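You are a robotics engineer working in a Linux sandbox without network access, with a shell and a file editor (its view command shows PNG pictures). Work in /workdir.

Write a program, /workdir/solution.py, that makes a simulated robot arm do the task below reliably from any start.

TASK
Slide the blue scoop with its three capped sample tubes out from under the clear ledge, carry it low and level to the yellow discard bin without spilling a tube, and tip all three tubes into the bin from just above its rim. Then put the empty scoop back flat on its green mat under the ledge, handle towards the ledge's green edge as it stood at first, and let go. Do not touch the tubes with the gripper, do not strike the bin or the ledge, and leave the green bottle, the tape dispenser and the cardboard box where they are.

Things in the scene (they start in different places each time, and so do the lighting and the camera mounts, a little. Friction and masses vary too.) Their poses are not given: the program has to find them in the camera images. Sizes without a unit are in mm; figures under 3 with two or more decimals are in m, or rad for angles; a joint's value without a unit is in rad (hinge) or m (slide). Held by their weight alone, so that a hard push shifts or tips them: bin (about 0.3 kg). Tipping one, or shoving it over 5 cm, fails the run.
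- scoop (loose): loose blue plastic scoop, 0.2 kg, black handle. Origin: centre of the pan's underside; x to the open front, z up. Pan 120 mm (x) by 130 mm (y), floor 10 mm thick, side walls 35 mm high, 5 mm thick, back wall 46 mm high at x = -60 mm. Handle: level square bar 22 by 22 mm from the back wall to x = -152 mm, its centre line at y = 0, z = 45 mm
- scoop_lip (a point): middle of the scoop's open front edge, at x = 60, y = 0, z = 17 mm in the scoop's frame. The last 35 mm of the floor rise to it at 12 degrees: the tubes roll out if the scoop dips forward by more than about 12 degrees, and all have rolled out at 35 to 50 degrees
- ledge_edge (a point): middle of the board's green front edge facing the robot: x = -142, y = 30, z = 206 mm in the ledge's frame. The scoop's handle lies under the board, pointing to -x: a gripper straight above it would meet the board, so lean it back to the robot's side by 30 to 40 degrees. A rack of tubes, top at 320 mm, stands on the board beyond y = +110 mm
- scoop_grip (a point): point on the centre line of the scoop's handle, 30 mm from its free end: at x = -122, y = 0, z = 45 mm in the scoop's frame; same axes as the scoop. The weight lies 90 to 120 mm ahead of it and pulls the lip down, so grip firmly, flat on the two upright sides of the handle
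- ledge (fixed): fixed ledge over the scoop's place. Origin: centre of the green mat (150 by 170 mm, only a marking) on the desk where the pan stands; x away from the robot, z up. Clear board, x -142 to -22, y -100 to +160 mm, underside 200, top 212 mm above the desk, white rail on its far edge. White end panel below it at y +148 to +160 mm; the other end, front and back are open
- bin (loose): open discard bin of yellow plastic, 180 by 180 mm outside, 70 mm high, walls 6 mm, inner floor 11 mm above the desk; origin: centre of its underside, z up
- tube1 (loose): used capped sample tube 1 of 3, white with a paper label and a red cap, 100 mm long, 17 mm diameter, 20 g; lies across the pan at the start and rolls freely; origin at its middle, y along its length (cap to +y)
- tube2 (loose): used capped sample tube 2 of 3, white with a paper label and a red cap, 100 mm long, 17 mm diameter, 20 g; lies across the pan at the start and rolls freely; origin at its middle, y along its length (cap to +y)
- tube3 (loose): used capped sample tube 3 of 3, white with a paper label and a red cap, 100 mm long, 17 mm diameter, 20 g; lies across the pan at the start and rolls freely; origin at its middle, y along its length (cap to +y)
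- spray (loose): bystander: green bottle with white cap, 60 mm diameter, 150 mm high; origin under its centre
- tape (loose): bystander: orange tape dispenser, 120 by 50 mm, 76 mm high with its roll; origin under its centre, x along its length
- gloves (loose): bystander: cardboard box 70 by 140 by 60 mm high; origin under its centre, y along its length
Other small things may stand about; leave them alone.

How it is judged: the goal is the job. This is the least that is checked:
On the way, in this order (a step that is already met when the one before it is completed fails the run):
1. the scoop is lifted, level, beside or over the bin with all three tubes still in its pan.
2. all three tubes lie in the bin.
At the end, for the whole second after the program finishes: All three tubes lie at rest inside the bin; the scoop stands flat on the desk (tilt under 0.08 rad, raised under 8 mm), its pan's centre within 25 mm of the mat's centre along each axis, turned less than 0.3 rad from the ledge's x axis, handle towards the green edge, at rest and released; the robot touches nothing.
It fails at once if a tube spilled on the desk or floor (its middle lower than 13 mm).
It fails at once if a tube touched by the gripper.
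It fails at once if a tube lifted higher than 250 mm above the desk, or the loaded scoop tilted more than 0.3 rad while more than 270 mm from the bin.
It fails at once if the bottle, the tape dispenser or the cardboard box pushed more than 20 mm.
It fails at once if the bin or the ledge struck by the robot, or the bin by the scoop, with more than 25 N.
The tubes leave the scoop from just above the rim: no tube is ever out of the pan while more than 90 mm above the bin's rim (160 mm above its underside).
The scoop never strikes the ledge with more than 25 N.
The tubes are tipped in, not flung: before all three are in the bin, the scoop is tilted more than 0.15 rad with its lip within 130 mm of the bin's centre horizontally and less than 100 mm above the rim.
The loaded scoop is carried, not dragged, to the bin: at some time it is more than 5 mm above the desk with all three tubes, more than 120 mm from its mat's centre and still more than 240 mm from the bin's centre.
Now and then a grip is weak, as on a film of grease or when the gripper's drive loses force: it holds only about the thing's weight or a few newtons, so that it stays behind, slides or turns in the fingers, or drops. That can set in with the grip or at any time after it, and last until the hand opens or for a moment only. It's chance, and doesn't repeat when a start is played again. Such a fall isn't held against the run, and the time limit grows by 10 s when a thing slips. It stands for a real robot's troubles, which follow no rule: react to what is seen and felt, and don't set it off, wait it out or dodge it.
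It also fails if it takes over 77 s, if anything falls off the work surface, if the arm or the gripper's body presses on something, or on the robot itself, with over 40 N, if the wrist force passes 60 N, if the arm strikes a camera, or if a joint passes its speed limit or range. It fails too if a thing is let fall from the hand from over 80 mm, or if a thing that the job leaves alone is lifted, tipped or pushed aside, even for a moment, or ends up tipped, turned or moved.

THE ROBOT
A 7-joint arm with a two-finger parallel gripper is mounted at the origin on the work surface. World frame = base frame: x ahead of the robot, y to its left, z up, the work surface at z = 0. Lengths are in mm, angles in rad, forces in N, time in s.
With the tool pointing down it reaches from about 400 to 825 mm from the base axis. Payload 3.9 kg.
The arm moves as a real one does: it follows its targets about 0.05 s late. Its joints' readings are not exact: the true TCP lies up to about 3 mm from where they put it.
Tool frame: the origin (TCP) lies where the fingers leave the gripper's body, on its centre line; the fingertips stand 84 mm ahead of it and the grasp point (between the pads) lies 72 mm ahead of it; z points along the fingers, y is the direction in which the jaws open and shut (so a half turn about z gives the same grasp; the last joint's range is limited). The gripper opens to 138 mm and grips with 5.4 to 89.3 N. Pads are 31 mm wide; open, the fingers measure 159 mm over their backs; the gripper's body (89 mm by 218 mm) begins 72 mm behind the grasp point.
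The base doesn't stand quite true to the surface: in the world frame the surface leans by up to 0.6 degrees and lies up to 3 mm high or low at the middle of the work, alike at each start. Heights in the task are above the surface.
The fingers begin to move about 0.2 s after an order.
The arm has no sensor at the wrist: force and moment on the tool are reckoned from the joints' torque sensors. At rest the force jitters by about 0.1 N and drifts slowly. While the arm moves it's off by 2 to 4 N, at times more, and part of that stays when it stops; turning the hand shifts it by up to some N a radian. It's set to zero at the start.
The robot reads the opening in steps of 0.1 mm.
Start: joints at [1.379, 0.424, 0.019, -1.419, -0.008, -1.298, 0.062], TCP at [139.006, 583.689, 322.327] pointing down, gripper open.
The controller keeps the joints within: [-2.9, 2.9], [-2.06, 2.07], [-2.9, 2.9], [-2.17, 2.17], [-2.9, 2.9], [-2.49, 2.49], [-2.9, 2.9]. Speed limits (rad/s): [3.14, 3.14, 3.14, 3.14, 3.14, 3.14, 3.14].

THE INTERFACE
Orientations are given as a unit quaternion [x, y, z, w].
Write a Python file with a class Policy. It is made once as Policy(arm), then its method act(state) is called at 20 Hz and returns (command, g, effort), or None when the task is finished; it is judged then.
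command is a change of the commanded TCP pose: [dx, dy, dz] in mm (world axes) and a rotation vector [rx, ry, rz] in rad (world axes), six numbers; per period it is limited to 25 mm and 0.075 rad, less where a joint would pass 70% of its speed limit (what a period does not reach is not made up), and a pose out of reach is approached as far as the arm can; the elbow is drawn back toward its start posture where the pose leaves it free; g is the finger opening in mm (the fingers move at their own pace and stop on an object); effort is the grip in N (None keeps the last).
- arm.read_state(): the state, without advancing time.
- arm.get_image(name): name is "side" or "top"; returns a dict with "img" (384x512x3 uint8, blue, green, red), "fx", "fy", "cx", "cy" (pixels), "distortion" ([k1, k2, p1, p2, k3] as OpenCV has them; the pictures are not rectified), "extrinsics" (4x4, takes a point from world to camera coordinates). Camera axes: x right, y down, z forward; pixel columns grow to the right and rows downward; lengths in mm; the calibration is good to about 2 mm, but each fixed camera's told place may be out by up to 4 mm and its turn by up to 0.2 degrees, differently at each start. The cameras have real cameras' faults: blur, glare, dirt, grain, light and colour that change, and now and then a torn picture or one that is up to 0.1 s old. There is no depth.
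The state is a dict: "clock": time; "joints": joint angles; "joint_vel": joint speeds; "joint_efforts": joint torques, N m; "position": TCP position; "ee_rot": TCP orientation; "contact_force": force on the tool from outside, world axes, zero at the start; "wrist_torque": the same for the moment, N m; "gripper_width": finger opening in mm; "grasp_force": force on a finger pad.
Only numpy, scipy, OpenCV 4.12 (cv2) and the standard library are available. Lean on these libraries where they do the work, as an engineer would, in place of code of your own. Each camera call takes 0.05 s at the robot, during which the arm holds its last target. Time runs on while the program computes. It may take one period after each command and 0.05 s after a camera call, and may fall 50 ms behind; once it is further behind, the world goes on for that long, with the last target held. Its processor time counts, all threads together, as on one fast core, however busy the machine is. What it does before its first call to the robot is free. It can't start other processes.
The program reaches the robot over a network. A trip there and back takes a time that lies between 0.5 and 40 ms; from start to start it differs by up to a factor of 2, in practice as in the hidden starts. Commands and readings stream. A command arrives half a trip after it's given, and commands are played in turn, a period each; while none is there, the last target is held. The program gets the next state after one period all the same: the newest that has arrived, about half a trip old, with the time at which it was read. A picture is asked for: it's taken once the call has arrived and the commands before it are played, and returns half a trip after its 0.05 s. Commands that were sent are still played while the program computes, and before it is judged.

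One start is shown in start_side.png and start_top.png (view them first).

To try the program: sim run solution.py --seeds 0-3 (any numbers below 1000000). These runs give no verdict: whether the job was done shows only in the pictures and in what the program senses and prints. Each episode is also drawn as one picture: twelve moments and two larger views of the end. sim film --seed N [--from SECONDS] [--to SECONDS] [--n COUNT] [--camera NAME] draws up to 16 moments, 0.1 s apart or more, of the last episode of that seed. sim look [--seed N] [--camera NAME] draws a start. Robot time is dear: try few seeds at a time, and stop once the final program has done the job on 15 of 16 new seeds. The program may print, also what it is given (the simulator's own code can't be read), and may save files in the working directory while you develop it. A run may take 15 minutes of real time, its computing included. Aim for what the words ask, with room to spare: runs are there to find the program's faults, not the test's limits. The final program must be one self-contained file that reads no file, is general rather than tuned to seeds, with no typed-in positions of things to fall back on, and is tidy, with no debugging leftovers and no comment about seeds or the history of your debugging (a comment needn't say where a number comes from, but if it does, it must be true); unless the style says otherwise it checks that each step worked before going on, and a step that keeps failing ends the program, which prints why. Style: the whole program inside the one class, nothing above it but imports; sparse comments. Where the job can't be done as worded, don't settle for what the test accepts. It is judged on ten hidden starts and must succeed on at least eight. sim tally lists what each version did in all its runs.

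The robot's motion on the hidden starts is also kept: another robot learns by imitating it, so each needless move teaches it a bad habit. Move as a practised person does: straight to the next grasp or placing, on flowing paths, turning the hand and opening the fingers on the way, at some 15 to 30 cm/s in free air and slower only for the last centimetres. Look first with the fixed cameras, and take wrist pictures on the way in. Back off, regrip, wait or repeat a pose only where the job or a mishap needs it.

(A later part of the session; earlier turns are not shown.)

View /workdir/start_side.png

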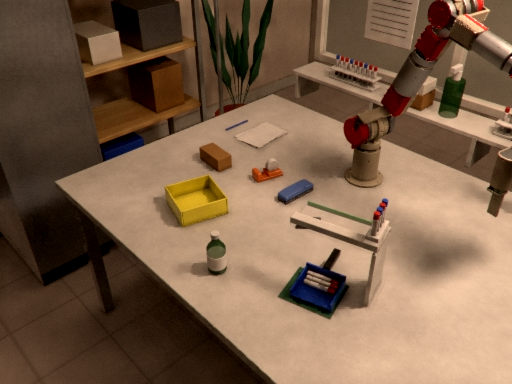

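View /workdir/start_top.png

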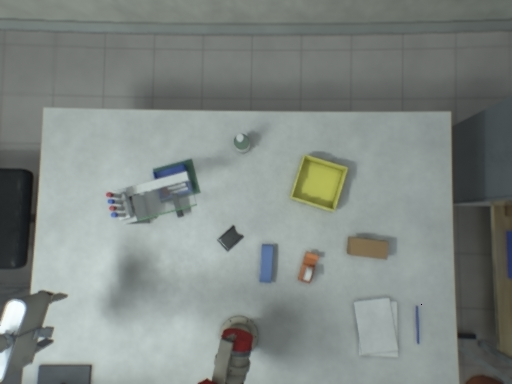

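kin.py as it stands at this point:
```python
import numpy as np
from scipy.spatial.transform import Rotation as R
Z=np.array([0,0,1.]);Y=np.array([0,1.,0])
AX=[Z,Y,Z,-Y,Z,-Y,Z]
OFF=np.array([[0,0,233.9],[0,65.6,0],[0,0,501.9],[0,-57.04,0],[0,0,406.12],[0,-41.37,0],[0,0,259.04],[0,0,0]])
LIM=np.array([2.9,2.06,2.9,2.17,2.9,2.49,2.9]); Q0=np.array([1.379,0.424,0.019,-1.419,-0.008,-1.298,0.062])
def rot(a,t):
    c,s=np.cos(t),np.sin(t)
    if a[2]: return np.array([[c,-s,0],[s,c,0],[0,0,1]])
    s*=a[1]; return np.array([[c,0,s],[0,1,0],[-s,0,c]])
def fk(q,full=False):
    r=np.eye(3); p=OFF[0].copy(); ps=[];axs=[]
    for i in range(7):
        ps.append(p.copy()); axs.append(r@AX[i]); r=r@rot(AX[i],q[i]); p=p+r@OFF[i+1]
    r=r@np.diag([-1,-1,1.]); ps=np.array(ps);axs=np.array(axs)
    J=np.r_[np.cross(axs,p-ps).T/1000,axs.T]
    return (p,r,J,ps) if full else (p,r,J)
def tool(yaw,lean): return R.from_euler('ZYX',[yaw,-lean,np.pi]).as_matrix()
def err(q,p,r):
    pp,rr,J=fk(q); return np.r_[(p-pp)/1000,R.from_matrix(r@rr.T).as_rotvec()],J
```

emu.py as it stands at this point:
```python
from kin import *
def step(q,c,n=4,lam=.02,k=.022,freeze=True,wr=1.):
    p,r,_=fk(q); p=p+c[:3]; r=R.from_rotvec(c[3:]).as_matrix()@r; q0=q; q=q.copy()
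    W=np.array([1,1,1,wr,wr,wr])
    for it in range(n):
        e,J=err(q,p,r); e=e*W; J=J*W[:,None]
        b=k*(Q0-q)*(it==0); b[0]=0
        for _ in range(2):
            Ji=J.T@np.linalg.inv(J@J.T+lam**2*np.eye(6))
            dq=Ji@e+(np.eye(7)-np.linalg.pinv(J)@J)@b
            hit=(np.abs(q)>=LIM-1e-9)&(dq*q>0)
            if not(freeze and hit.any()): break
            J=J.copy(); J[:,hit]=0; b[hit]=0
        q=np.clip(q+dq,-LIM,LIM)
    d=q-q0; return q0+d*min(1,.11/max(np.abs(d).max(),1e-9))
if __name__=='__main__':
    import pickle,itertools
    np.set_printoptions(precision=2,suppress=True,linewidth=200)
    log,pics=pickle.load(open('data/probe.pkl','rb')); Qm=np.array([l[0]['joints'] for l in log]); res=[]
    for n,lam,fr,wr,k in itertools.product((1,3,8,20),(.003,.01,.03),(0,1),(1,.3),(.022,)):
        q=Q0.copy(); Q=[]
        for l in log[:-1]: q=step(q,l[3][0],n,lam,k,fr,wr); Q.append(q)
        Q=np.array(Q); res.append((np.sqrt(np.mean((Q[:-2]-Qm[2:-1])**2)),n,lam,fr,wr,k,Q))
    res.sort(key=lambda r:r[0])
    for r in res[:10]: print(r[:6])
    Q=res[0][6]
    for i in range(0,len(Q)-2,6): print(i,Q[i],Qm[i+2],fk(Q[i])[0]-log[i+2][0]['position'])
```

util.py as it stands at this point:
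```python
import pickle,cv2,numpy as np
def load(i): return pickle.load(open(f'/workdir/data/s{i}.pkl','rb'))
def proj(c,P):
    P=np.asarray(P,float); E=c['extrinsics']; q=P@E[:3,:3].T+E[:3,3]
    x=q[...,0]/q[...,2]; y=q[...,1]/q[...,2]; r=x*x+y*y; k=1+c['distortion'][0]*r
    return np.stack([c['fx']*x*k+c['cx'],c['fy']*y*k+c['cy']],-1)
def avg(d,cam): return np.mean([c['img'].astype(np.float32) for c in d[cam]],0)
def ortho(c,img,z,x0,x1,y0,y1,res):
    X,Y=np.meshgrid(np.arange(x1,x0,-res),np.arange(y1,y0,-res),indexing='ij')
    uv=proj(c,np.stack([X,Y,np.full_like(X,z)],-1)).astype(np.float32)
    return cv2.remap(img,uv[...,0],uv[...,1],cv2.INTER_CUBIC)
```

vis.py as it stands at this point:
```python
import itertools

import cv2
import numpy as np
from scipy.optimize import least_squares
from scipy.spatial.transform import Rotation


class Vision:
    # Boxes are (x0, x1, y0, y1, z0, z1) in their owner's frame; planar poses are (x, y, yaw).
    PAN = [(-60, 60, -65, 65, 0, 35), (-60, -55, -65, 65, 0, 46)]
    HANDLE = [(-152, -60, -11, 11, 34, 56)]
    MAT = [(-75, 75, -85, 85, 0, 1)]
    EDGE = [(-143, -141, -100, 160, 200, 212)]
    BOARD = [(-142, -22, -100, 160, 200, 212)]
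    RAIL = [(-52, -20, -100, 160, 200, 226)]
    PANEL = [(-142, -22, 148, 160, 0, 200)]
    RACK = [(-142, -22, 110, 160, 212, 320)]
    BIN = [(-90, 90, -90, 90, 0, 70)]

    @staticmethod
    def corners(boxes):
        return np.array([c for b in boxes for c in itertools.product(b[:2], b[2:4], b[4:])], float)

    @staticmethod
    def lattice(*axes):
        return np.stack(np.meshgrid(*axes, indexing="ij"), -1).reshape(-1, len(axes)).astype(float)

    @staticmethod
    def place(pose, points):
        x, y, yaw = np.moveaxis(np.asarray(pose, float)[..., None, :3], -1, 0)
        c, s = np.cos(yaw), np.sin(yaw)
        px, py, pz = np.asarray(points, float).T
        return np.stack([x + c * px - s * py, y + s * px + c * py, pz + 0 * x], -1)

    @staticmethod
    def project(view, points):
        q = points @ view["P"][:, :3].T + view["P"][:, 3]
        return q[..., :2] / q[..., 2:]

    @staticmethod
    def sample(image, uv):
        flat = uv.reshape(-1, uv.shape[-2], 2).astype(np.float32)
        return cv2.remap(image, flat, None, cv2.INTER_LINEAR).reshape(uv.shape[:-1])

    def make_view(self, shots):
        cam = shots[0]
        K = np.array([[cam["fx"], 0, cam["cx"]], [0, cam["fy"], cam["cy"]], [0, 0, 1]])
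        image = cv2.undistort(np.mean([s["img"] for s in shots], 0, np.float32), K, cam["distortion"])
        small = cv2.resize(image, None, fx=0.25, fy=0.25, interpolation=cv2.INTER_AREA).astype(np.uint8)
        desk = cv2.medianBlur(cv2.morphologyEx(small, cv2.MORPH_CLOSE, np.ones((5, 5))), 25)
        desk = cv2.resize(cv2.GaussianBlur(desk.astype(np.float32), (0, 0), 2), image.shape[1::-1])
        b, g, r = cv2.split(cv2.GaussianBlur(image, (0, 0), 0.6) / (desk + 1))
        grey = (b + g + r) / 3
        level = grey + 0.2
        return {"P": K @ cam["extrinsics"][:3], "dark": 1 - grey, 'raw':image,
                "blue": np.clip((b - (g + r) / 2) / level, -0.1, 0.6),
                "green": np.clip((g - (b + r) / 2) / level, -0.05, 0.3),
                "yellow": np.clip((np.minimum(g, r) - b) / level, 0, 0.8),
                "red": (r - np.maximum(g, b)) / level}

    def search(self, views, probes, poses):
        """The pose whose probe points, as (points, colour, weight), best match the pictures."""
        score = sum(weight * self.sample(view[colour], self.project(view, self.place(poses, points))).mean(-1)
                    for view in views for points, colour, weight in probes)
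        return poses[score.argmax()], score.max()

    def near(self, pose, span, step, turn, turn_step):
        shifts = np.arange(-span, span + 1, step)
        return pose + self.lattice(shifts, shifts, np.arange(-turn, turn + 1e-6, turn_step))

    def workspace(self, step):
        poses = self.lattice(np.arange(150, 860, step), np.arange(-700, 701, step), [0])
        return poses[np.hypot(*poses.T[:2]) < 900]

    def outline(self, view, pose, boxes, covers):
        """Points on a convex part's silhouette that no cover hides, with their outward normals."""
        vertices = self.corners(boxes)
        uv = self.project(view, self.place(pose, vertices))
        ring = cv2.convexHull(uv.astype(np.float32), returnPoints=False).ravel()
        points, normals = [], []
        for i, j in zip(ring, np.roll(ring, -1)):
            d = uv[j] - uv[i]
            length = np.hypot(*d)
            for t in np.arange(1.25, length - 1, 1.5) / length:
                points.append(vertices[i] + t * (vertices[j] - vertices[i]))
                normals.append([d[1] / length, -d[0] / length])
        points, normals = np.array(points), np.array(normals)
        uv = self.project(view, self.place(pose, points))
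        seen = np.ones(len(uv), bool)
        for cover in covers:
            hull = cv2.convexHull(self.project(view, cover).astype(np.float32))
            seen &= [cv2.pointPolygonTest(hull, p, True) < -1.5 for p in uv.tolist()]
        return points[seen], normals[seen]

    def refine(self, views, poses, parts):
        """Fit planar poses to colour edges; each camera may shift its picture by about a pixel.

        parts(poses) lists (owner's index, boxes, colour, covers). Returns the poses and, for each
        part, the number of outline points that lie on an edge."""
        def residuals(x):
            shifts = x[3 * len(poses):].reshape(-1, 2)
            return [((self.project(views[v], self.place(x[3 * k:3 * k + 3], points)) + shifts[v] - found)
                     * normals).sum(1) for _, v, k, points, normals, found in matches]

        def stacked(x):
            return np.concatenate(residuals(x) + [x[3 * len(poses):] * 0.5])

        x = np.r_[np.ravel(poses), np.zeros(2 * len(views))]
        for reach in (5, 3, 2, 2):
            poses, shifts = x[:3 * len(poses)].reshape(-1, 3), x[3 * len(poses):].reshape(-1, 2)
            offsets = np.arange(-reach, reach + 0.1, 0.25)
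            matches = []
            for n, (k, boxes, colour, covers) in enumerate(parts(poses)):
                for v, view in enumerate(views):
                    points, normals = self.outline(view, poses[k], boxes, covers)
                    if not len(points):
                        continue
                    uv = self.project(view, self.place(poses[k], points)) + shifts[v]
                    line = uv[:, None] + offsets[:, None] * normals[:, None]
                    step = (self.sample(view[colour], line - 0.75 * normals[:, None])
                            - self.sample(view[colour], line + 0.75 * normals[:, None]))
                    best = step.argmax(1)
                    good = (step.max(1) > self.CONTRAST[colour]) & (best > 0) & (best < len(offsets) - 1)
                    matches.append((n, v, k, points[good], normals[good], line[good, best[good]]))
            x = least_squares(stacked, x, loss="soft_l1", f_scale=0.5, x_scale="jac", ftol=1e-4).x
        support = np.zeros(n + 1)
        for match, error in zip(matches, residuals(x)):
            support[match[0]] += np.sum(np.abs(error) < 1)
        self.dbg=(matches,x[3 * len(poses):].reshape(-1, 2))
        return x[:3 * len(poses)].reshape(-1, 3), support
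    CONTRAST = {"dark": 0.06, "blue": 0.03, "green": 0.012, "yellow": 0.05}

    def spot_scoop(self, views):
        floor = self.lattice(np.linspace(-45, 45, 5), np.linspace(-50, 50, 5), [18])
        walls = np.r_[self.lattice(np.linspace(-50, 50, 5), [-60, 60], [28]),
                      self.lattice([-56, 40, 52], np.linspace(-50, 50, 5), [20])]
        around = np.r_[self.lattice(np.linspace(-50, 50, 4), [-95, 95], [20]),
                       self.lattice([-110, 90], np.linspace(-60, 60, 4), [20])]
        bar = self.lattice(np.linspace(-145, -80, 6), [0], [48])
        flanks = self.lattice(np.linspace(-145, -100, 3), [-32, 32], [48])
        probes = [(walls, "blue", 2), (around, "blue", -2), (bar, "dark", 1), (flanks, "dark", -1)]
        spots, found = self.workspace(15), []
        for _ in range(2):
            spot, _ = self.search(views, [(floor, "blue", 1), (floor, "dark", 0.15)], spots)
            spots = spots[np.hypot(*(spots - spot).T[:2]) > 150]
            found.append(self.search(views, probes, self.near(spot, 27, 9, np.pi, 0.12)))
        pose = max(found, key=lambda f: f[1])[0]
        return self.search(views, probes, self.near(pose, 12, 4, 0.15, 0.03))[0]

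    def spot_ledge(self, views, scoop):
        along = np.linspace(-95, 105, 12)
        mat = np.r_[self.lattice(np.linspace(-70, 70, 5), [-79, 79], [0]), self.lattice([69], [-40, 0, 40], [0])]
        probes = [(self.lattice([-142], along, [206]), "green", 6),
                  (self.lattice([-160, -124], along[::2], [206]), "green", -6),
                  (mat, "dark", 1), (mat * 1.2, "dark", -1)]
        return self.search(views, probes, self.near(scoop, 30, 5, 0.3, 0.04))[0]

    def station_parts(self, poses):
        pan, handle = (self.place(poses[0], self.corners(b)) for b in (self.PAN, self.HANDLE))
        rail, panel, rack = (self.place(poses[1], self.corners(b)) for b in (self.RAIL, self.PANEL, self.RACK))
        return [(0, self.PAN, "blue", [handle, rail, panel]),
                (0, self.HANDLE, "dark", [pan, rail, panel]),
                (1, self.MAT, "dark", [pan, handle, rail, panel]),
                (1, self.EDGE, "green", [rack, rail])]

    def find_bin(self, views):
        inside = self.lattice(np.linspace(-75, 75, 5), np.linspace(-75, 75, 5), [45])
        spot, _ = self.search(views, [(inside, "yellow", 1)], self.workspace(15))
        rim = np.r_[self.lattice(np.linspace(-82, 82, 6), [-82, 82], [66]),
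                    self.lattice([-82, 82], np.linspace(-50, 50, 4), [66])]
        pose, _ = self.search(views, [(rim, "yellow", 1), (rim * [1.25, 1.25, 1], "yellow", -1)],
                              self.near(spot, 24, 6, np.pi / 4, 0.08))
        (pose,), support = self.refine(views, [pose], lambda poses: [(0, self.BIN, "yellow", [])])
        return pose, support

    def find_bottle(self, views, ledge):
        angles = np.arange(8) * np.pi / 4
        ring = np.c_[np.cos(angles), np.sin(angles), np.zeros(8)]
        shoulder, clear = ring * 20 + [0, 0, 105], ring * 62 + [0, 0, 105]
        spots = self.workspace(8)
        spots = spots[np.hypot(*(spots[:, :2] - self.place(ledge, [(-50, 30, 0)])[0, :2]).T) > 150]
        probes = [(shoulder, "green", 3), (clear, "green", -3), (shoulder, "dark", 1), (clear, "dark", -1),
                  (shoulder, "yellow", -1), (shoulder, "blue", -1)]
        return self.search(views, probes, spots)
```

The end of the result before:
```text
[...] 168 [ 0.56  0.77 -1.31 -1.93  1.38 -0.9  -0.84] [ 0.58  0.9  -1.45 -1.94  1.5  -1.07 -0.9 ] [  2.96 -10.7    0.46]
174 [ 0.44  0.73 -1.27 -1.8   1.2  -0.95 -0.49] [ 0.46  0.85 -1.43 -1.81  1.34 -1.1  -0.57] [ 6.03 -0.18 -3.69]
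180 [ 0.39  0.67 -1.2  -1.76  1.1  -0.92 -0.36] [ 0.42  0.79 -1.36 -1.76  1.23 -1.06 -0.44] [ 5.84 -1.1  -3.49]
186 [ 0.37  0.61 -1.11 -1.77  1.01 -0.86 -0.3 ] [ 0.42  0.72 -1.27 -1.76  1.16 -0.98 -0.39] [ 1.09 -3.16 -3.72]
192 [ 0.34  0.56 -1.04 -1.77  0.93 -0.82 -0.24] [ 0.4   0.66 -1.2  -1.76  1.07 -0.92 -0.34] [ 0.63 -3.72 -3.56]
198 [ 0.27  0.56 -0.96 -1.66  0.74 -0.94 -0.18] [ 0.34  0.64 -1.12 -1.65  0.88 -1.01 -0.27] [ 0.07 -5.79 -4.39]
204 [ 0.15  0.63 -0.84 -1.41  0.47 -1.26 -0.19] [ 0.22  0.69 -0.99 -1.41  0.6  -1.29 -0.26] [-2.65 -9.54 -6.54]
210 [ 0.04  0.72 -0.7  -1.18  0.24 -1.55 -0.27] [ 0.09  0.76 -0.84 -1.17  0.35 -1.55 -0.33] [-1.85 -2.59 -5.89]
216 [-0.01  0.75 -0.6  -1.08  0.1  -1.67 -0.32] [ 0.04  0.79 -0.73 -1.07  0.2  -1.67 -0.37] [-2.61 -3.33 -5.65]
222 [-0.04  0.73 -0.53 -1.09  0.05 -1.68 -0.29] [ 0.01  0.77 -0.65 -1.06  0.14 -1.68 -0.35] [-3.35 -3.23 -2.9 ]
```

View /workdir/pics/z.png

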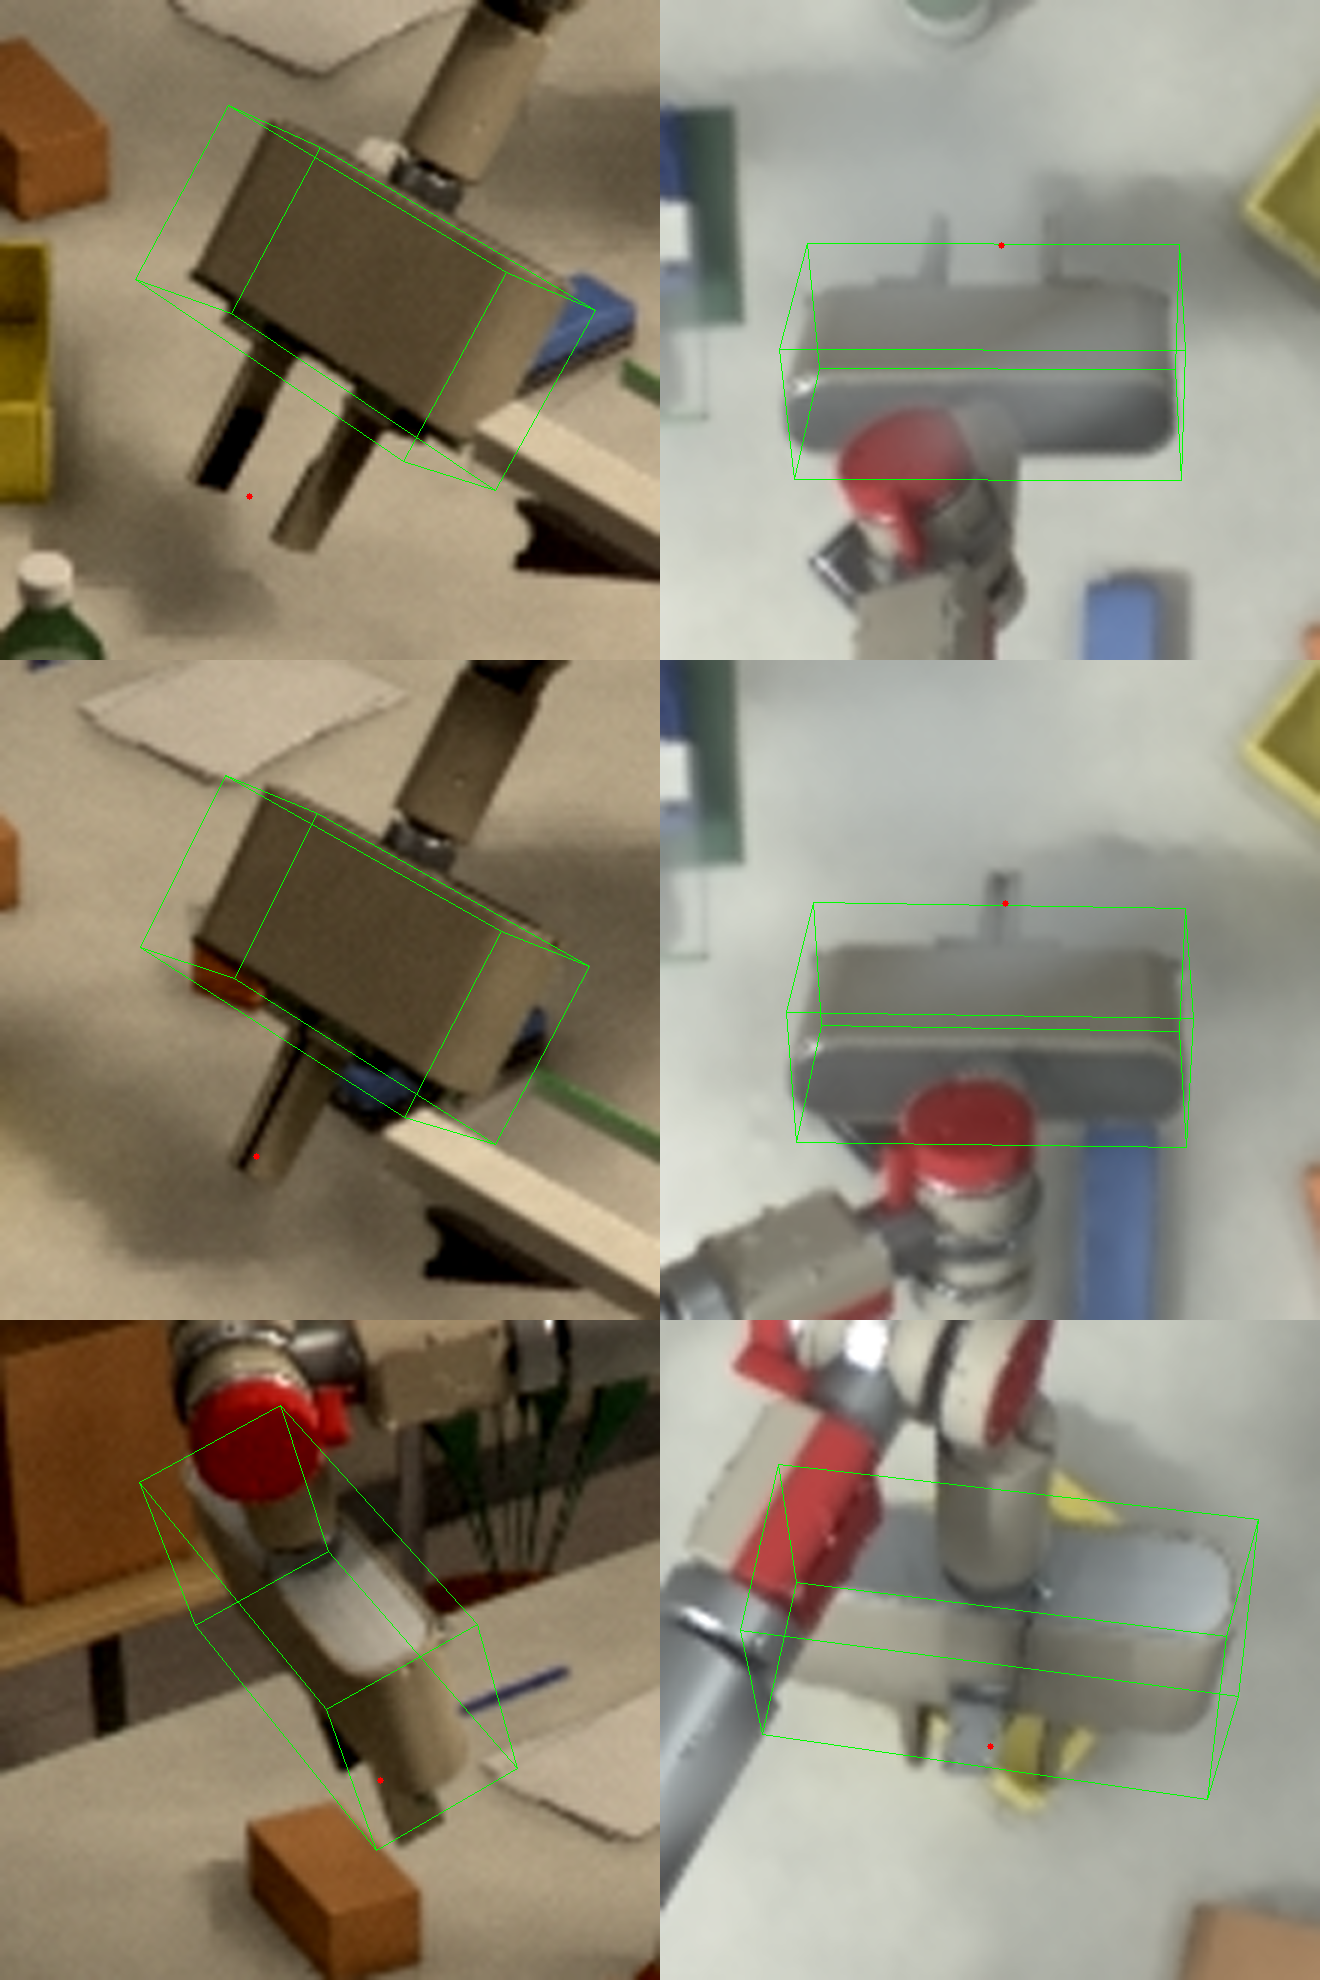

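```bash
cd /workdir; cat > map.py <<'E'
from kin import *
import emu
np.set_printoptions(precision=2,suppress=True,linewidth=250)
def settle(q,p,r,n):
    for i in range(n):
        pp,rr,J=fk(q); c=np.r_[np.clip(p-pp,-10,10),np.clip(R.from_matrix(r@rr.T).as_rotvec(),-.04,.04)]
        q=emu.step(q,c,4,.003,.1,True,.3)
    return q
for h,L in ((55,30),(130,30)):
  print('grip height',h,'lean',L,' entries: q3 q4 q5 q6 sigma6 err'); 
  for rad in (320,340,360,380,400,420,450):
    q=np.array([.76,.96,-1.36,-2.17,1.83,-.99,-1.57]); row=''
    for rel in (.3,0,-.3,-.6,-.9,-1.2):
        r=tool(rel,np.radians(L)); W=np.array([rad,0,h+331*np.cos(np.radians(L))]); p=W+259*r[:,2]
        q=settle(q,p,r,40); e,J=err(q,p,r); J[3:]*=.3
        row+='| %5.2f %5.2f %5.2f %5.2f s%2.0f e%2.0f '%(*q[2:6],1000*np.linalg.svd(np.delete(J,3,1))[1][-1],np.linalg.norm(e[:3])*1000)
    print(rad,row)
E
OMP_NUM_THREADS=1 python3 map.py
```

```text
grip height 55 lean 30  entries: q3 q4 q5 q6 sigma6 err
320 | -1.35 -2.17  1.78 -1.02 s 1 e69 | -1.34 -2.17  1.75 -0.84 s 1 e69 | -1.31 -2.17  1.66 -0.67 s 2 e73 | -1.42 -2.17  1.57 -0.74 s 1 e70 | -1.69 -2.10  2.07  1.26 s 9 e164 | -1.29 -2.17  1.71  2.02 s 2 e14 
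340 | -0.80 -2.17  1.58 -0.54 s15 e 0 | -0.80 -2.17  1.59 -0.39 s15 e 0 | -0.82 -2.17  1.48 -0.25 s13 e 0 | -0.92 -2.17  1.23 -0.22 s13 e 0 | -1.17 -2.17  1.15 -0.40 s13 e117 | -1.41 -2.17  1.25 -0.71 s 6 e134 
360 | -0.35 -2.17  1.38 -0.29 s21 e 0 | -0.37 -2.17  1.30 -0.15 s14 e 0 | -0.52 -2.17  0.94 -0.07 s14 e 0 | -0.73 -2.17  0.69 -0.10 s19 e 0 | -0.89 -2.17  0.57 -0.18 s22 e 0 | -1.00 -2.17  0.53 -0.31 s22 e 0 
380 | -0.04 -2.17  1.10 -0.17 s18 e 0 | -0.18 -2.17  0.82 -0.06 s15 e 0 | -0.44 -2.17  0.45 -0.03 s19 e 0 | -0.67 -2.16  0.38 -0.08 s22 e 0 | -0.85 -2.13  0.46 -0.19 s23 e 0 | -0.98 -2.12  0.50 -0.33 s23 e 0 
400 |  0.14 -2.17  0.71 -0.10 s19 e 0 | -0.11 -2.17  0.34 -0.03 s19 e 0 | -0.42 -2.14  0.25 -0.04 s21 e 0 | -0.66 -2.11  0.36 -0.11 s23 e 0 | -0.84 -2.09  0.43 -0.22 s23 e 0 | -0.97 -2.08  0.48 -0.35 s23 e 0 
420 |  0.23 -2.17  0.30 -0.07 s22 e 0 | -0.10 -2.15  0.11 -0.03 s21 e 0 | -0.41 -2.10  0.24 -0.06 s22 e 0 | -0.65 -2.06  0.34 -0.13 s23 e 0 | -0.83 -2.04  0.42 -0.24 s24 e 0 | -0.96 -2.03  0.46 -0.38 s23 e 0 
450 |  0.23 -2.11  0.17 -0.09 s24 e 0 | -0.09 -2.07  0.10 -0.06 s23 e 0 | -0.40 -2.02  0.22 -0.10 s24 e 0 | -0.64 -1.99  0.32 -0.17 s24 e 0 | -0.81 -1.97  0.39 -0.28 s24 e 0 | -0.94 -1.96  0.42 -0.41 s24 e 0 
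grip height 130 lean 30  entries: q3 q4 q5 q6 sigma6 err
320 | -0.71 -2.17  0.96 -0.38 s23 e 0 | -0.82 -2.17  0.84 -0.29 s22 e 0 | -0.97 -2.17  0.72 -0.27 s21 e 0 | -1.11 -2.17  0.66 -0.31 s20 e 0 | -1.23 -2.17  0.64 -0.40 s20 e 0 | -1.32 -2.17  0.64 -0.51 s18 e 0 
340 | -0.41 -2.17  0.75 -0.32 s28 e 0 | -0.58 -2.17  0.54 -0.24 s26 e 0 | -0.78 -2.17  0.37 -0.22 s25 e 0 | -0.95 -2.17  0.27 -0.25 s24 e 0 | -1.09 -2.16  0.34 -0.35 s23 e 0 | -1.20 -2.15  0.40 -0.47 s21 e 0 
360 | -0.16 -2.17  0.56 -0.29 s31 e 0 | -0.38 -2.17  0.29 -0.21 s29 e 0 | -0.65 -2.16  0.13 -0.20 s27 e 0 | -0.89 -2.13  0.23 -0.26 s25 e 0 | -1.05 -2.12  0.32 -0.36 s23 e 0 | -1.17 -2.11  0.37 -0.49 s22 e 0 
380 |  0.06 -2.17  0.38 -0.26 s33 e 0 | -0.21 -2.17  0.07 -0.20 s32 e 0 | -0.60 -2.12  0.12 -0.22 s28 e 0 | -0.85 -2.09  0.22 -0.28 s25 e 0 | -1.02 -2.07  0.30 -0.38 s24 e 0 | -1.13 -2.06  0.35 -0.50 s22 e 0 
400 |  0.15 -2.14  0.28 -0.26 s34 e 0 | -0.18 -2.12  0.07 -0.21 s32 e 0 | -0.56 -2.08  0.11 -0.23 s28 e 0 | -0.81 -2.05  0.21 -0.29 s26 e 0 | -0.98 -2.03  0.28 -0.39 s24 e 0 | -1.10 -2.02  0.33 -0.52 s23 e 0 
420 |  0.15 -2.10  0.26 -0.27 s33 e 0 | -0.16 -2.08  0.07 -0.23 s32 e 0 | -0.53 -2.03  0.11 -0.25 s29 e 0 | -0.78 -2.00  0.19 -0.31 s26 e 0 | -0.95 -1.99  0.26 -0.41 s24 e 0 | -1.07 -1.98  0.31 -0.53 s23 e 0 
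450 |  0.15 -2.03  0.22 -0.29 s33 e 0 | -0.14 -2.01  0.06 -0.25 s32 e 0 | -0.48 -1.97  0.10 -0.27 s29 e 0 | -0.73 -1.94  0.18 -0.34 s27 e 0 | -0.91 -1.92  0.24 -0.44 s25 e 0 | -1.02 -1.91  0.28 -0.56 s23 e 0
```

```bash
cd /workdir; cat > z5.py <<'E'
from util import *
rows=[]
for i in (12,8,11):
    d=load(i); row=[]
    for cam in ('side','top'):
        c=d[cam][0]; u0=(proj(c,[340,-20,20])-40).astype(int); k=9
        im=cv2.resize(avg(d,cam)[u0[1]:u0[1]+80,u0[0]:u0[0]+80],None,fx=k,fy=k,interpolation=cv2.INTER_CUBIC); im=np.clip(im*190/np.median(im),0,255).astype(np.uint8)
        for x,y in ((440,35),(395,-5),(335,58),(383,98),(368,-85),(368,-128),(215,-80)):
            for z in (0,20,40):
                cv2.circle(im,tuple(((proj(c,[x,y,z])-u0+.5)*k).astype(int).tolist()),3,(0,z*6,255),-1)
        row.append(im)
    rows.append(np.hstack(row))
cv2.imwrite('pics/z.png',np.vstack(rows))
E
python3 z5.py
```

View /workdir/pics/z.png

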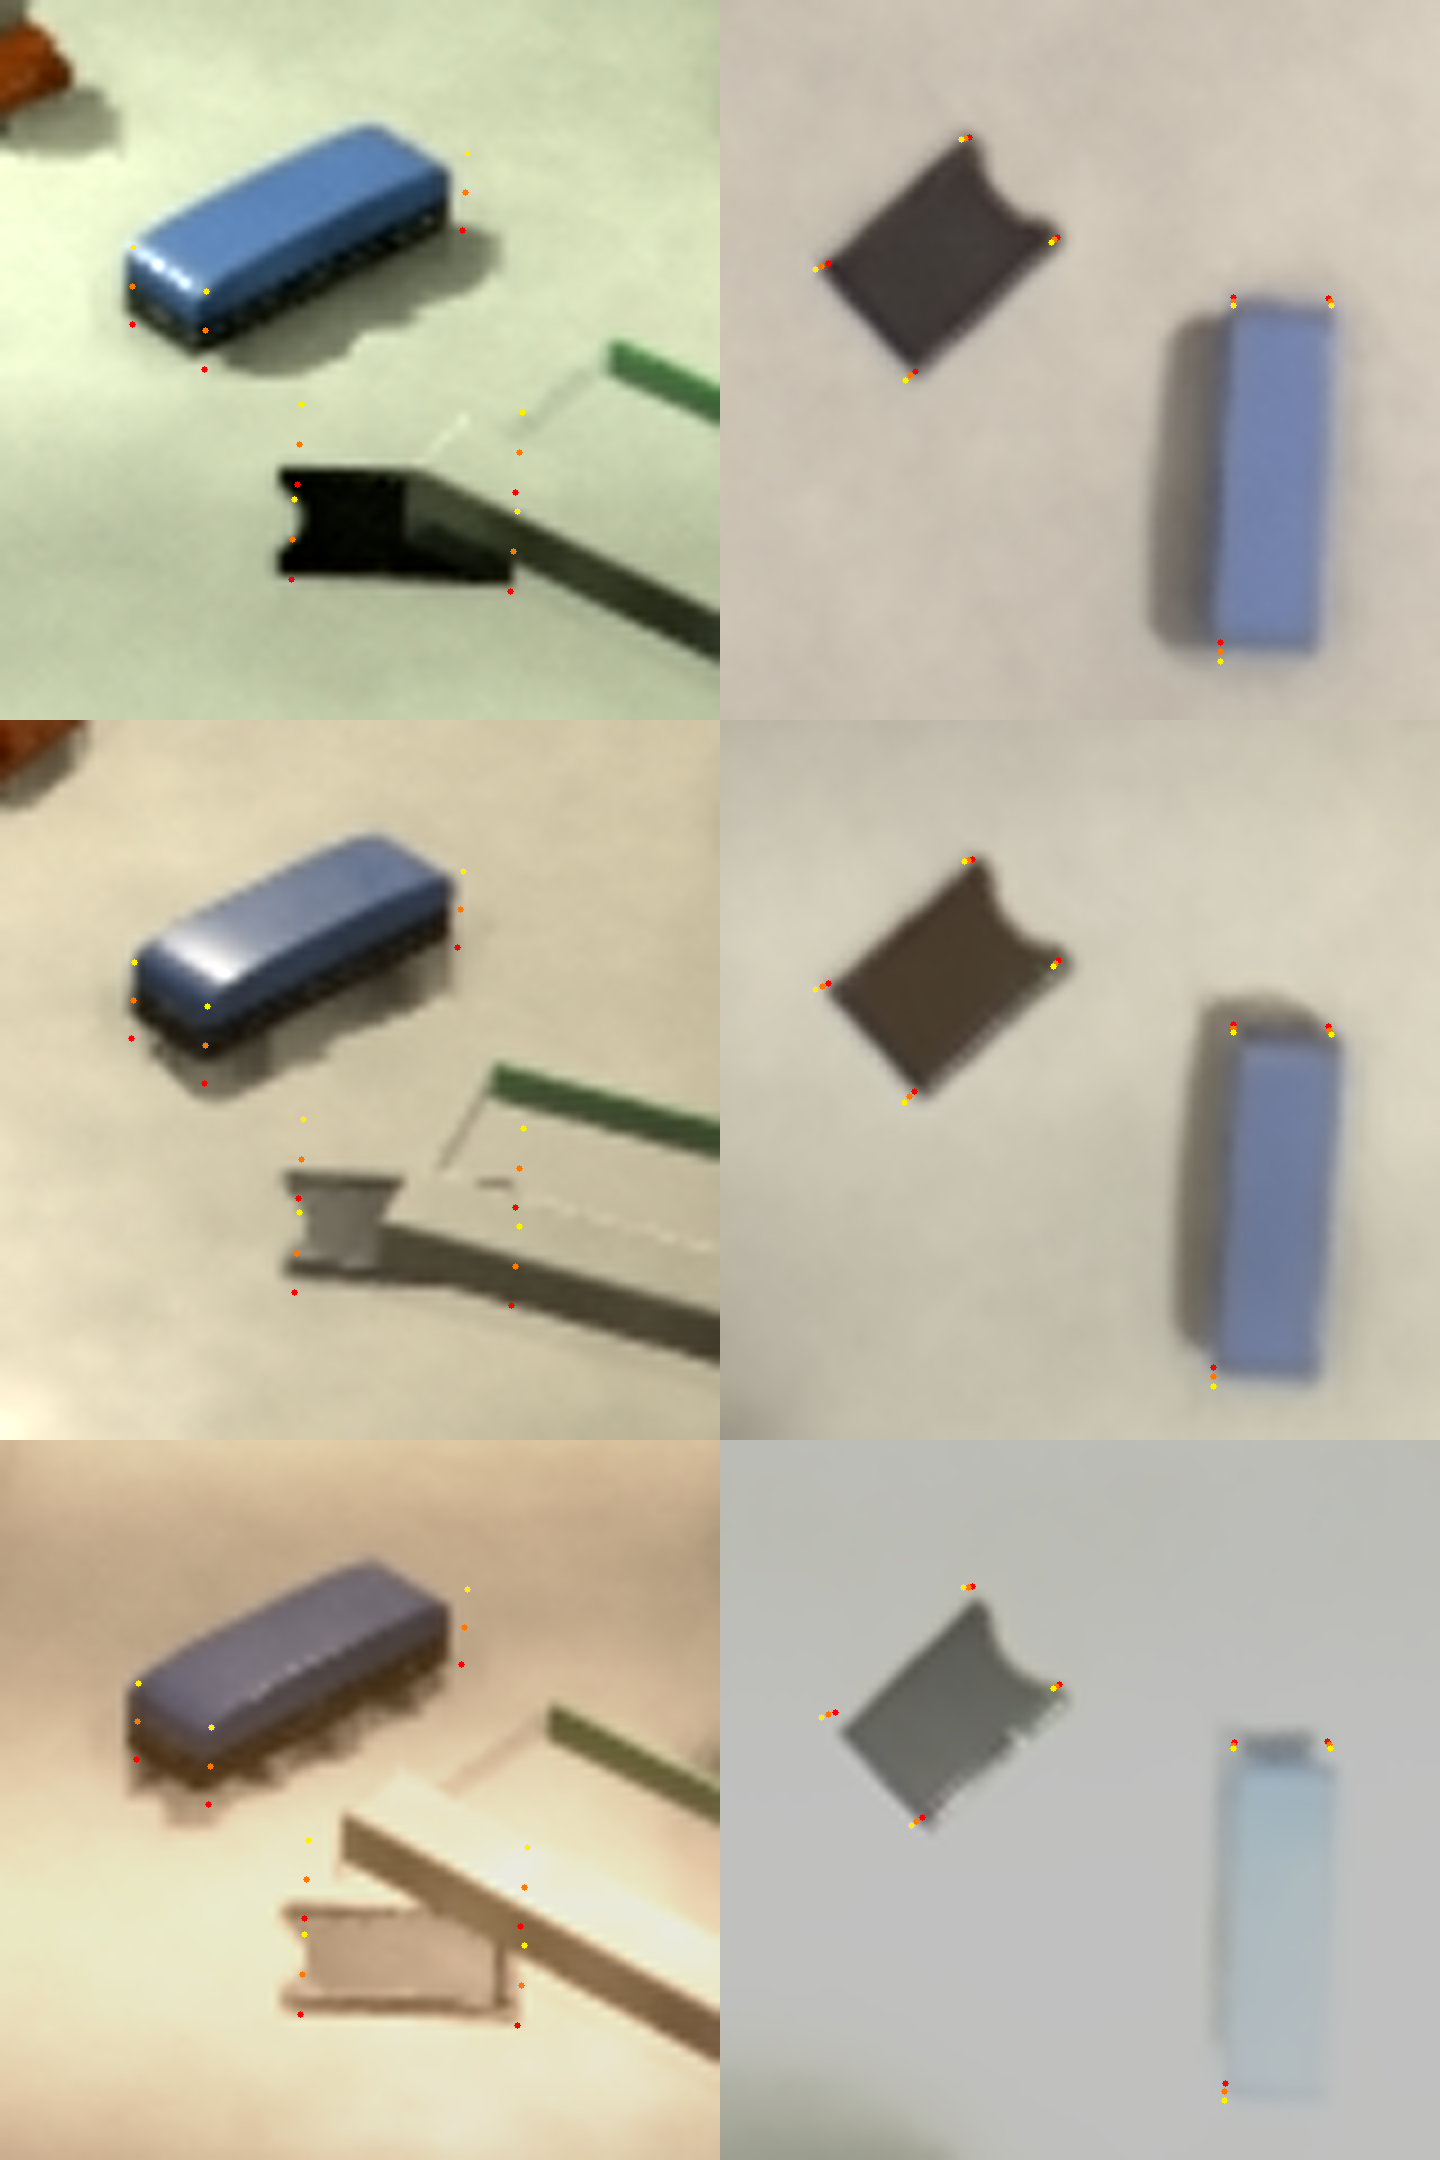

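```bash
cd /workdir; cat > tq.py <<'E'
import pickle
from kin import *
np.set_printoptions(precision=3,suppress=True,linewidth=200)
log,pics=pickle.load(open('data/probe.pkl','rb'))
S=[l[0] for l in log]; Q=np.array([s['joints'] for s in S]); T=np.array([s['joint_efforts'] for s in S]); V=np.array([s['joint_vel'] for s in S]); t=np.array([s['clock'] for s in S])
F=[fk(q,True) for q in Q]
for j in (4,5,6):
    A=[]
    for (p,r,J,ps),v in zip(F,V):
        ax=J[3:,j]; g=np.array([0,0,9.81])
        A.append([ax@np.cross(r[:,k],g) for k in range(3)]+[ax@np.cross(J[3:,5],g),np.tanh(v[j]/.02),v[j],1])
    A=np.array(A); x=np.linalg.lstsq(A,T[:,j],rcond=1e-4)[0]; e=T[:,j]-A@x; print(j,x,e.std(),np.diff(e).std()/1.41)
    if j==5: print(np.c_[t,T[:,j],e,V[:,j]][::5].T)
E
python3 tq.py; python3 -c "import matplotlib; print(matplotlib.__version__)"
```

```text
4 [-0.083 -0.248  0.23   0.093  0.613  0.045 -1.298] 0.5276088076184313 0.2542291519211924
5 [-0.363 -0.6    0.186  0.     0.527  0.326  2.93 ] 1.0815684539609671 0.3028037562801199
[[ 0.     0.242  0.492  0.742  0.992  1.242  1.492  1.742  1.992  2.242  2.492  2.742  2.992  3.242  3.492  3.742  3.992  4.242  4.492  4.742  4.992  5.242  5.492  5.742  5.992  6.375  6.625  6.875
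   7.125  7.375  7.625  8.008  8.258  8.508  8.758  9.008  9.258  9.508  9.758 10.008 10.258 10.508 10.758 11.008 11.258 11.508]
 [-0.121  0.156  0.196 -1.038 -1.502 -0.99  -1.162 -0.095 -0.317  0.02   0.36   0.472  0.31  -0.119  0.649  0.597  0.623 -0.065  0.002  0.699  1.048  0.546 -0.332 -1.158 -1.509 -1.85  -2.63  -2.075
  -2.365 -2.281 -2.48  -2.425 -2.752 -2.615 -3.536 -4.64  -2.694 -2.682 -2.883 -3.681 -4.107 -3.173 -4.093 -4.455 -4.201 -4.209]
 [ 0.114 -0.096  0.742  0.683  0.921  1.83   1.168  1.89   2.126  1.602  1.531  1.026  0.259 -0.494  0.977  0.895  0.138 -0.746 -0.969 -0.495 -0.052  0.041  0.828  0.366  0.423  0.349  0.058  0.383
   0.499  0.447 -0.08  -0.408  0.049  0.63  -0.146 -2.835 -1.31  -1.524 -1.897 -1.936 -1.915 -0.526 -1.012 -1.255 -1.118 -1.91 ]
 [ 0.002  0.074 -0.001 -0.332 -0.345 -0.236 -0.001  0.012 -0.007  0.122  0.401  0.484  0.341  0.124 -0.008 -0.008  0.081  0.446  0.862  1.138  1.15   0.784  0.111  0.041  0.005 -0.005 -0.493 -0.859
  -1.754 -0.6   -0.023 -0.003 -0.267 -0.212 -0.242  0.108  0.189  0.272  0.229 -0.014 -0.693 -1.025 -0.809 -0.381 -0.055  0.005]]
6 [-0.008  0.027 -0.    -0.002  0.079 -0.012 -0.236] 0.1650058397353439 0.04019581705049447
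Traceback (most recent call last):
  File "<string>", line 1, in <module>
    import matplotlib; print(matplotlib.__version__)
    ^^^^^^^^^^^^^^^^^
ModuleNotFoundError: No module named 'matplotlib'
```

```bash
cd /workdir; cat >> tq.py <<'E'
Wr=np.array([np.r_[s['contact_force'],s['wrist_torque']] for s in S])
Te=np.array([f[2].T@w for f,w in zip(F,Wr)])
for i in range(0,len(S),5): print('%.2f'%t[i],T[i,3:],Te[i,3:],Q[i,3:].round(2),V[i,4:].round(2))
E
python3 tq.py | tail -47
```

```text
6 [-0.008  0.027 -0.    -0.002  0.079 -0.012 -0.236] 0.1650058397353439 0.04019581705049447
0.00 [20.371 -0.955 -0.121  0.016] [-0.002 -0.001 -0.002  0.003] [-1.42 -0.   -1.29  0.06] [-0.  0.  0.]
0.24 [ 6.992 -0.773  0.156 -0.078] [-0.849  1.632 -0.014 -0.062] [-1.42 -0.   -1.29  0.06] [ 0.1   0.07 -0.12]
0.49 [ 6.981 -0.361  0.196 -0.141] [-0.476  0.787  0.339 -0.011] [-1.47  0.03 -1.29  0.01] [ 0.23 -0.   -0.31]
0.74 [ 6.681  0.356 -1.038 -0.205] [ 0.16  -0.168  0.753  0.069] [-1.52  0.1  -1.32 -0.1 ] [ 0.32 -0.33 -0.53]
0.99 [19.114  0.972 -1.502 -0.263] [ 1.029 -0.838  1.39   0.137] [-1.5   0.18 -1.41 -0.24] [ 0.3  -0.35 -0.53]
1.24 [18.861  1.254 -0.99  -0.201] [ 0.638 -1.147  0.578  0.064] [-1.43  0.23 -1.49 -0.34] [ 0.19 -0.24 -0.23]
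1.49 [19.426  1.419 -1.162 -0.208] [ 0.559 -1.265  0.827  0.078] [-1.4   0.25 -1.51 -0.36] [ 0.04 -0.    0.  ]
1.74 [18.862 -0.415 -0.095  0.003] [0.414 1.146 0.55  0.142] [-1.4   0.26 -1.51 -0.36] [-0.16  0.01  0.11]
1.99 [13.987 -0.075 -0.317 -0.021] [ 0.697 -1.428  1.46   0.156] [-1.4   0.24 -1.51 -0.35] [-0.23 -0.01  0.01]
2.24 [ 6.193 -2.166  0.02   0.034] [0.691 1.304 1.043 0.098] [-1.42  0.24 -1.49 -0.33] [-0.11  0.12  0.14]
2.49 [ 7.087 -0.03   0.36   0.042] [-0.146 -1.537  0.798  0.091] [-1.49  0.19 -1.41 -0.28] [-0.23  0.4   0.31]
2.74 [ 6.265 -0.142  0.472 -0.013] [ 0.99  -1.607  1.025  0.148] [-1.56  0.13 -1.3  -0.19] [-0.22  0.48  0.37]
2.99 [ 6.193 -0.057  0.31  -0.102] [ 1.424 -1.957  1.577  0.242] [-1.58  0.09 -1.19 -0.1 ] [-0.11  0.34  0.28]
3.24 [ 4.535  0.406 -0.119 -0.214] [ 3.135 -2.703  2.309  0.352] [-1.58  0.07 -1.13 -0.05] [-0.05  0.12  0.11]
3.49 [ 5.411 -0.124  0.649 -0.096] [ 2.11  -2.079  1.295  0.237] [-1.59  0.06 -1.11 -0.04] [-0.02 -0.01  0.03]
3.74 [ 6.2   -0.313  0.597 -0.106] [ 1.238 -1.844  1.277  0.239] [-1.59  0.05 -1.11 -0.03] [-0.02 -0.01  0.02]
3.99 [ 5.082  0.03   0.623 -0.124] [ 2.114 -2.257  1.356  0.262] [-1.59  0.05 -1.11 -0.03] [-0.02  0.08  0.02]
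4.24 [ 3.442  0.092 -0.065 -0.247] [ 3.88  -2.332  2.376  0.368] [-1.64  0.04 -1.05 -0.02] [-0.01  0.45  0.01]
4.49 [ 2.83   1.722  0.002 -0.528] [ 4.388 -2.101  2.476  0.389] [-1.75  0.04 -0.88 -0.03] [-0.    0.86 -0.04]
4.74 [ 3.286  1.352  0.699 -0.461] [ 3.367 -1.59   1.839  0.322] [-1.9   0.07 -0.63 -0.05] [ 0.19  1.14 -0.17]
4.99 [ 2.494  0.826  1.048 -0.436] [ 3.048 -0.778  1.69   0.3  ] [-2.05  0.15 -0.34 -0.13] [ 0.48  1.15 -0.47]
5.24 [ 0.738  0.581  0.546 -0.507] [ 4.006 -0.112  2.496  0.347] [-2.15  0.31 -0.08 -0.3 ] [ 1.37  0.78 -1.48]
5.49 [-1.153  0.425 -0.332 -0.502] [3.62  0.011 3.168 0.35 ] [-2.17  0.8   0.01 -0.83] [ 1.93  0.11 -2.13]
5.74 [-1.796  0.481 -1.158 -0.502] [ 4.354 -0.004  3.283  0.356] [-2.17  1.18  0.03 -1.25] [ 0.34  0.04 -0.38]
5.99 [-1.278  0.545 -1.509 -0.514] [4.566 0.017 3.294 0.381] [-2.17  1.21  0.03 -1.28] [ 0.01  0.   -0.01]
6.38 [-1.641  0.621 -1.85  -0.514] [ 4.824 -0.01   3.361  0.368] [-2.17  1.22  0.04 -1.28] [ 0.18 -0.   -0.22]
6.62 [-1.618  0.659 -2.63  -0.497] [4.352 0.067 2.855 0.341] [-2.17  1.37 -0.   -1.45] [ 1.69 -0.49 -1.76]
6.88 [ 0.264  0.73  -2.075 -0.407] [1.993 0.249 1.743 0.26 ] [-2.17  1.61 -0.18 -1.65] [ 0.34 -0.86 -0.04]
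7.12 [-0.957  0.56  -2.365 -0.199] [3.285 0.929 2.114 0.334] [-2.17  1.71 -0.47 -1.63] [ 0.45 -1.75  0.23]
7.38 [-2.273  0.702 -2.281 -0.243] [1.505 1.192 2.082 0.382] [-2.17  1.81 -0.95 -1.56] [ 0.07 -0.6   0.1 ]
7.62 [-2.504  0.099 -2.48  -0.52 ] [3.071 1.935 2.382 0.375] [-2.17  1.82 -0.96 -1.56] [ 0.02 -0.02 -0.03]
8.01 [-0.535 -0.928 -2.425 -0.239] [2.784 1.804 2.319 0.362] [-2.17  1.82 -0.97 -1.56] [ 0.   -0.    0.08]
8.26 [ 9.946 -1.308 -2.752 -0.208] [1.86  1.259 2.891 0.338] [-2.15  1.78 -0.97 -1.48] [-0.38 -0.27  0.63]
8.51 [10.118 -1.547 -2.615 -0.256] [2.645 1.482 2.719 0.393] [-2.07  1.65 -1.   -1.23] [-0.61 -0.21  1.25]
8.76 [11.262 -1.076 -3.536 -0.34 ] [2.152 0.831 4.161 0.492] [-1.94  1.5  -1.07 -0.9 ] [-0.58 -0.24  1.29]
9.01 [14.008  0.238 -4.64  -0.439] [ 0.531 -1.228  6.004  0.569] [-1.82  1.36 -1.1  -0.62] [-0.5   0.11  0.96]
9.26 [12.905 -0.277 -2.694 -0.438] [ 2.104 -0.472  5.252  0.578] [-1.77  1.26 -1.09 -0.46] [-0.3   0.19  0.31]
9.51 [14.067 -0.1   -2.682 -0.462] [ 1.92  -0.755  5.308  0.602] [-1.76  1.19 -1.02 -0.41] [-0.26  0.27  0.16]
9.76 [12.355  0.209 -2.883 -0.51 ] [ 1.936 -1.225  5.693  0.644] [-1.76  1.13 -0.96 -0.37] [-0.26  0.23  0.16]
10.01 [15.836  0.36  -3.681 -0.551] [ 1.875 -1.549  5.602  0.684] [-1.75  1.05 -0.92 -0.33] [-0.48 -0.01  0.21]
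10.26 [15.83   0.238 -4.107 -0.479] [ 2.459 -1.584  5.124  0.608] [-1.65  0.88 -1.01 -0.27] [-0.89 -0.69  0.18]
10.51 [15.454 -0.445 -3.173 -0.574] [ 2.337 -1.311  3.656  0.441] [-1.45  0.65 -1.24 -0.25] [-0.96 -1.03 -0.09]
10.76 [15.125 -0.828 -4.093 -0.506] [ 2.94  -1.707  4.318  0.368] [-1.23  0.42 -1.48 -0.3 ] [-0.8  -0.81 -0.28]
11.01 [15.637 -2.142 -4.455 -0.585] [ 2.288 -0.441  4.39   0.444] [-1.1   0.26 -1.63 -0.36] [-0.49 -0.38 -0.14]
11.26 [16.072 -1.488 -4.201 -0.235] [ 1.242 -1.508  3.843  0.37 ] [-1.06  0.17 -1.68 -0.37] [-0.21 -0.06  0.09]
11.51 [ 4.792 -1.607 -4.209 -0.227] [ 1.135 -1.308  3.772  0.369] [-1.06  0.13 -1.68 -0.34] [-0.16  0.01  0.1 ]
```

```bash
cd /workdir; python3 - <<'E'
s=open('vis.py').read()
s=s.replace('''            return np.concatenate(residuals(x) + [x[3 * len(poses):] * 0.5])''','''            return np.concatenate(residuals(x) + [np.repeat(x[3 * len(poses):] * 0.2, 150)])''')
open('vis.py','w').write(s)
E
OMP_NUM_THREADS=1 python3 tv.py 0 14
```

```text
0 scoop [614.03 246.17   0.11] ledge [608.42 234.38   0.06] rel [ 6.26 11.46  0.05] [ 93.  49. 122.  80.] [ 0.26 -0.21 -0.09 -0.64] bin [ 623.14 -318.65   -0.66] [220.] bot [758.  12.] 1.4
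1 scoop [596.55 311.52   0.45] ledge [599.06 316.07   0.47] rel [-4.31 -2.91 -0.02] [ 95.  47. 174. 130.] [-0.82  0.44 -1.02  0.49] bin [ 611.53 -329.02   -0.11] [180.] bot [766.  -4.] 1.74
2 scoop [593.41 245.68  -0.01] ledge [591.7  237.35   0.09] rel [ 2.46  8.13 -0.1 ] [105.  51. 136.  94.] [-0.53  1.92  0.07  0.54] bin [ 639.53 -306.66   -0.44] [172.] bot [782.  28.] 1.03
3 scoop [565.73 222.14   0.23] ledge [573.15 226.69   0.31] rel [-8.46 -2.07 -0.08] [107.  46. 141.  97.] [ 0.08  0.57  0.11 -0.22] bin [ 627.31 -275.11   -0.7 ] [199.] bot [790. -20.] 1.25
4 scoop [628.72 256.4   -0.  ] ledge [628.54 261.2    0.08] rel [-0.23 -4.8  -0.09] [ 96.  55. 140.  81.] [-0.19  0.6   0.12  0.66] bin [ 657.9  -327.27   -0.13] [181.] bot [790.   4.] 0.84
5 scoop [610.95 292.44   0.07] ledge [617.64 296.16   0.18] rel [-7.24 -2.49 -0.1 ] [ 97.  54. 140. 111.] [-0.15  0.7  -0.02  0.16] bin [ 620.97 -275.56   -0.27] [171.] bot [766.  28.] 0.89
6 scoop [606.13 246.83   0.18] ledge [601.15 242.14   0.21] rel [ 5.85  3.54 -0.03] [104.  48. 125.  89.] [-0.04  1.17  0.46  0.3 ] bin [ 599.13 -250.68   -0.2 ] [186.] bot [390.  28.] 1.07
7 scoop [600.32 314.09   0.23] ledge [605.91 305.22   0.15] rel [-4.17  9.62  0.08] [116.  43. 160. 108.] [-0.28  0.97 -0.23  0.33] bin [ 638.11 -282.82   -0.53] [200.] bot [766.   4.] 1.08
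8 scoop [593.82 313.94   0.37] ledge [589.3  315.71   0.4 ] rel [ 3.46 -3.39 -0.03] [120.  46. 144. 127.] [ 0.07 -0.36 -0.36 -0.55] bin [ 629.13 -281.49    0.03] [191.] bot [758. -20.] 1.29
9 scoop [623.37 247.32   0.49] ledge [625.57 236.65   0.4 ] rel [ 2.17 10.67  0.09] [ 90.  29. 140. 119.] [ 0.01  0.65  0.06 -0.16] bin [ 639.53 -316.31   -0.48] [195.] bot [790.  36.] 1.02
10 scoop [627.97 216.16   0.2 ] ledge [625.15 226.67   0.11] rel [  1.6  -10.76   0.08] [113.  53. 138.  98.] [ 0.37  0.73  0.68 -0.44] bin [ 640.26 -331.96   -0.52] [181.] bot [398.  28.] 1.09
11 scoop [570.81 268.65  -0.04] ledge [575.06 258.92   0.07] rel [-3.57 10.   -0.11] [ 96.  59. 129.  96.] [-1.03  0.7  -0.52  1.18] bin [ 621.91 -255.92    0.1 ] [203.] bot [766.  -4.] 1.07
12 scoop [582.99 303.87   0.03] ledge [584.43 312.94   0.13] rel [-2.6 -8.8 -0.1] [101.  53. 151. 109.] [-0.41  0.33 -0.63 -0.17] bin [ 655.03 -319.12   -0.17] [187.] bot [790.  28.] 1.73
13 scoop [609.32 313.9    0.05] ledge [618.97 302.13   0.17] rel [-7.56 13.21 -0.12] [107.  41. 137. 110.] [ 0.24 -0.34 -0.27 -0.89] bin [ 588.78 -261.17   -0.51] [195.] bot [774.  36.] 1.45
[0.02 0.06 0.01 0.07 0.03 0.07]
```

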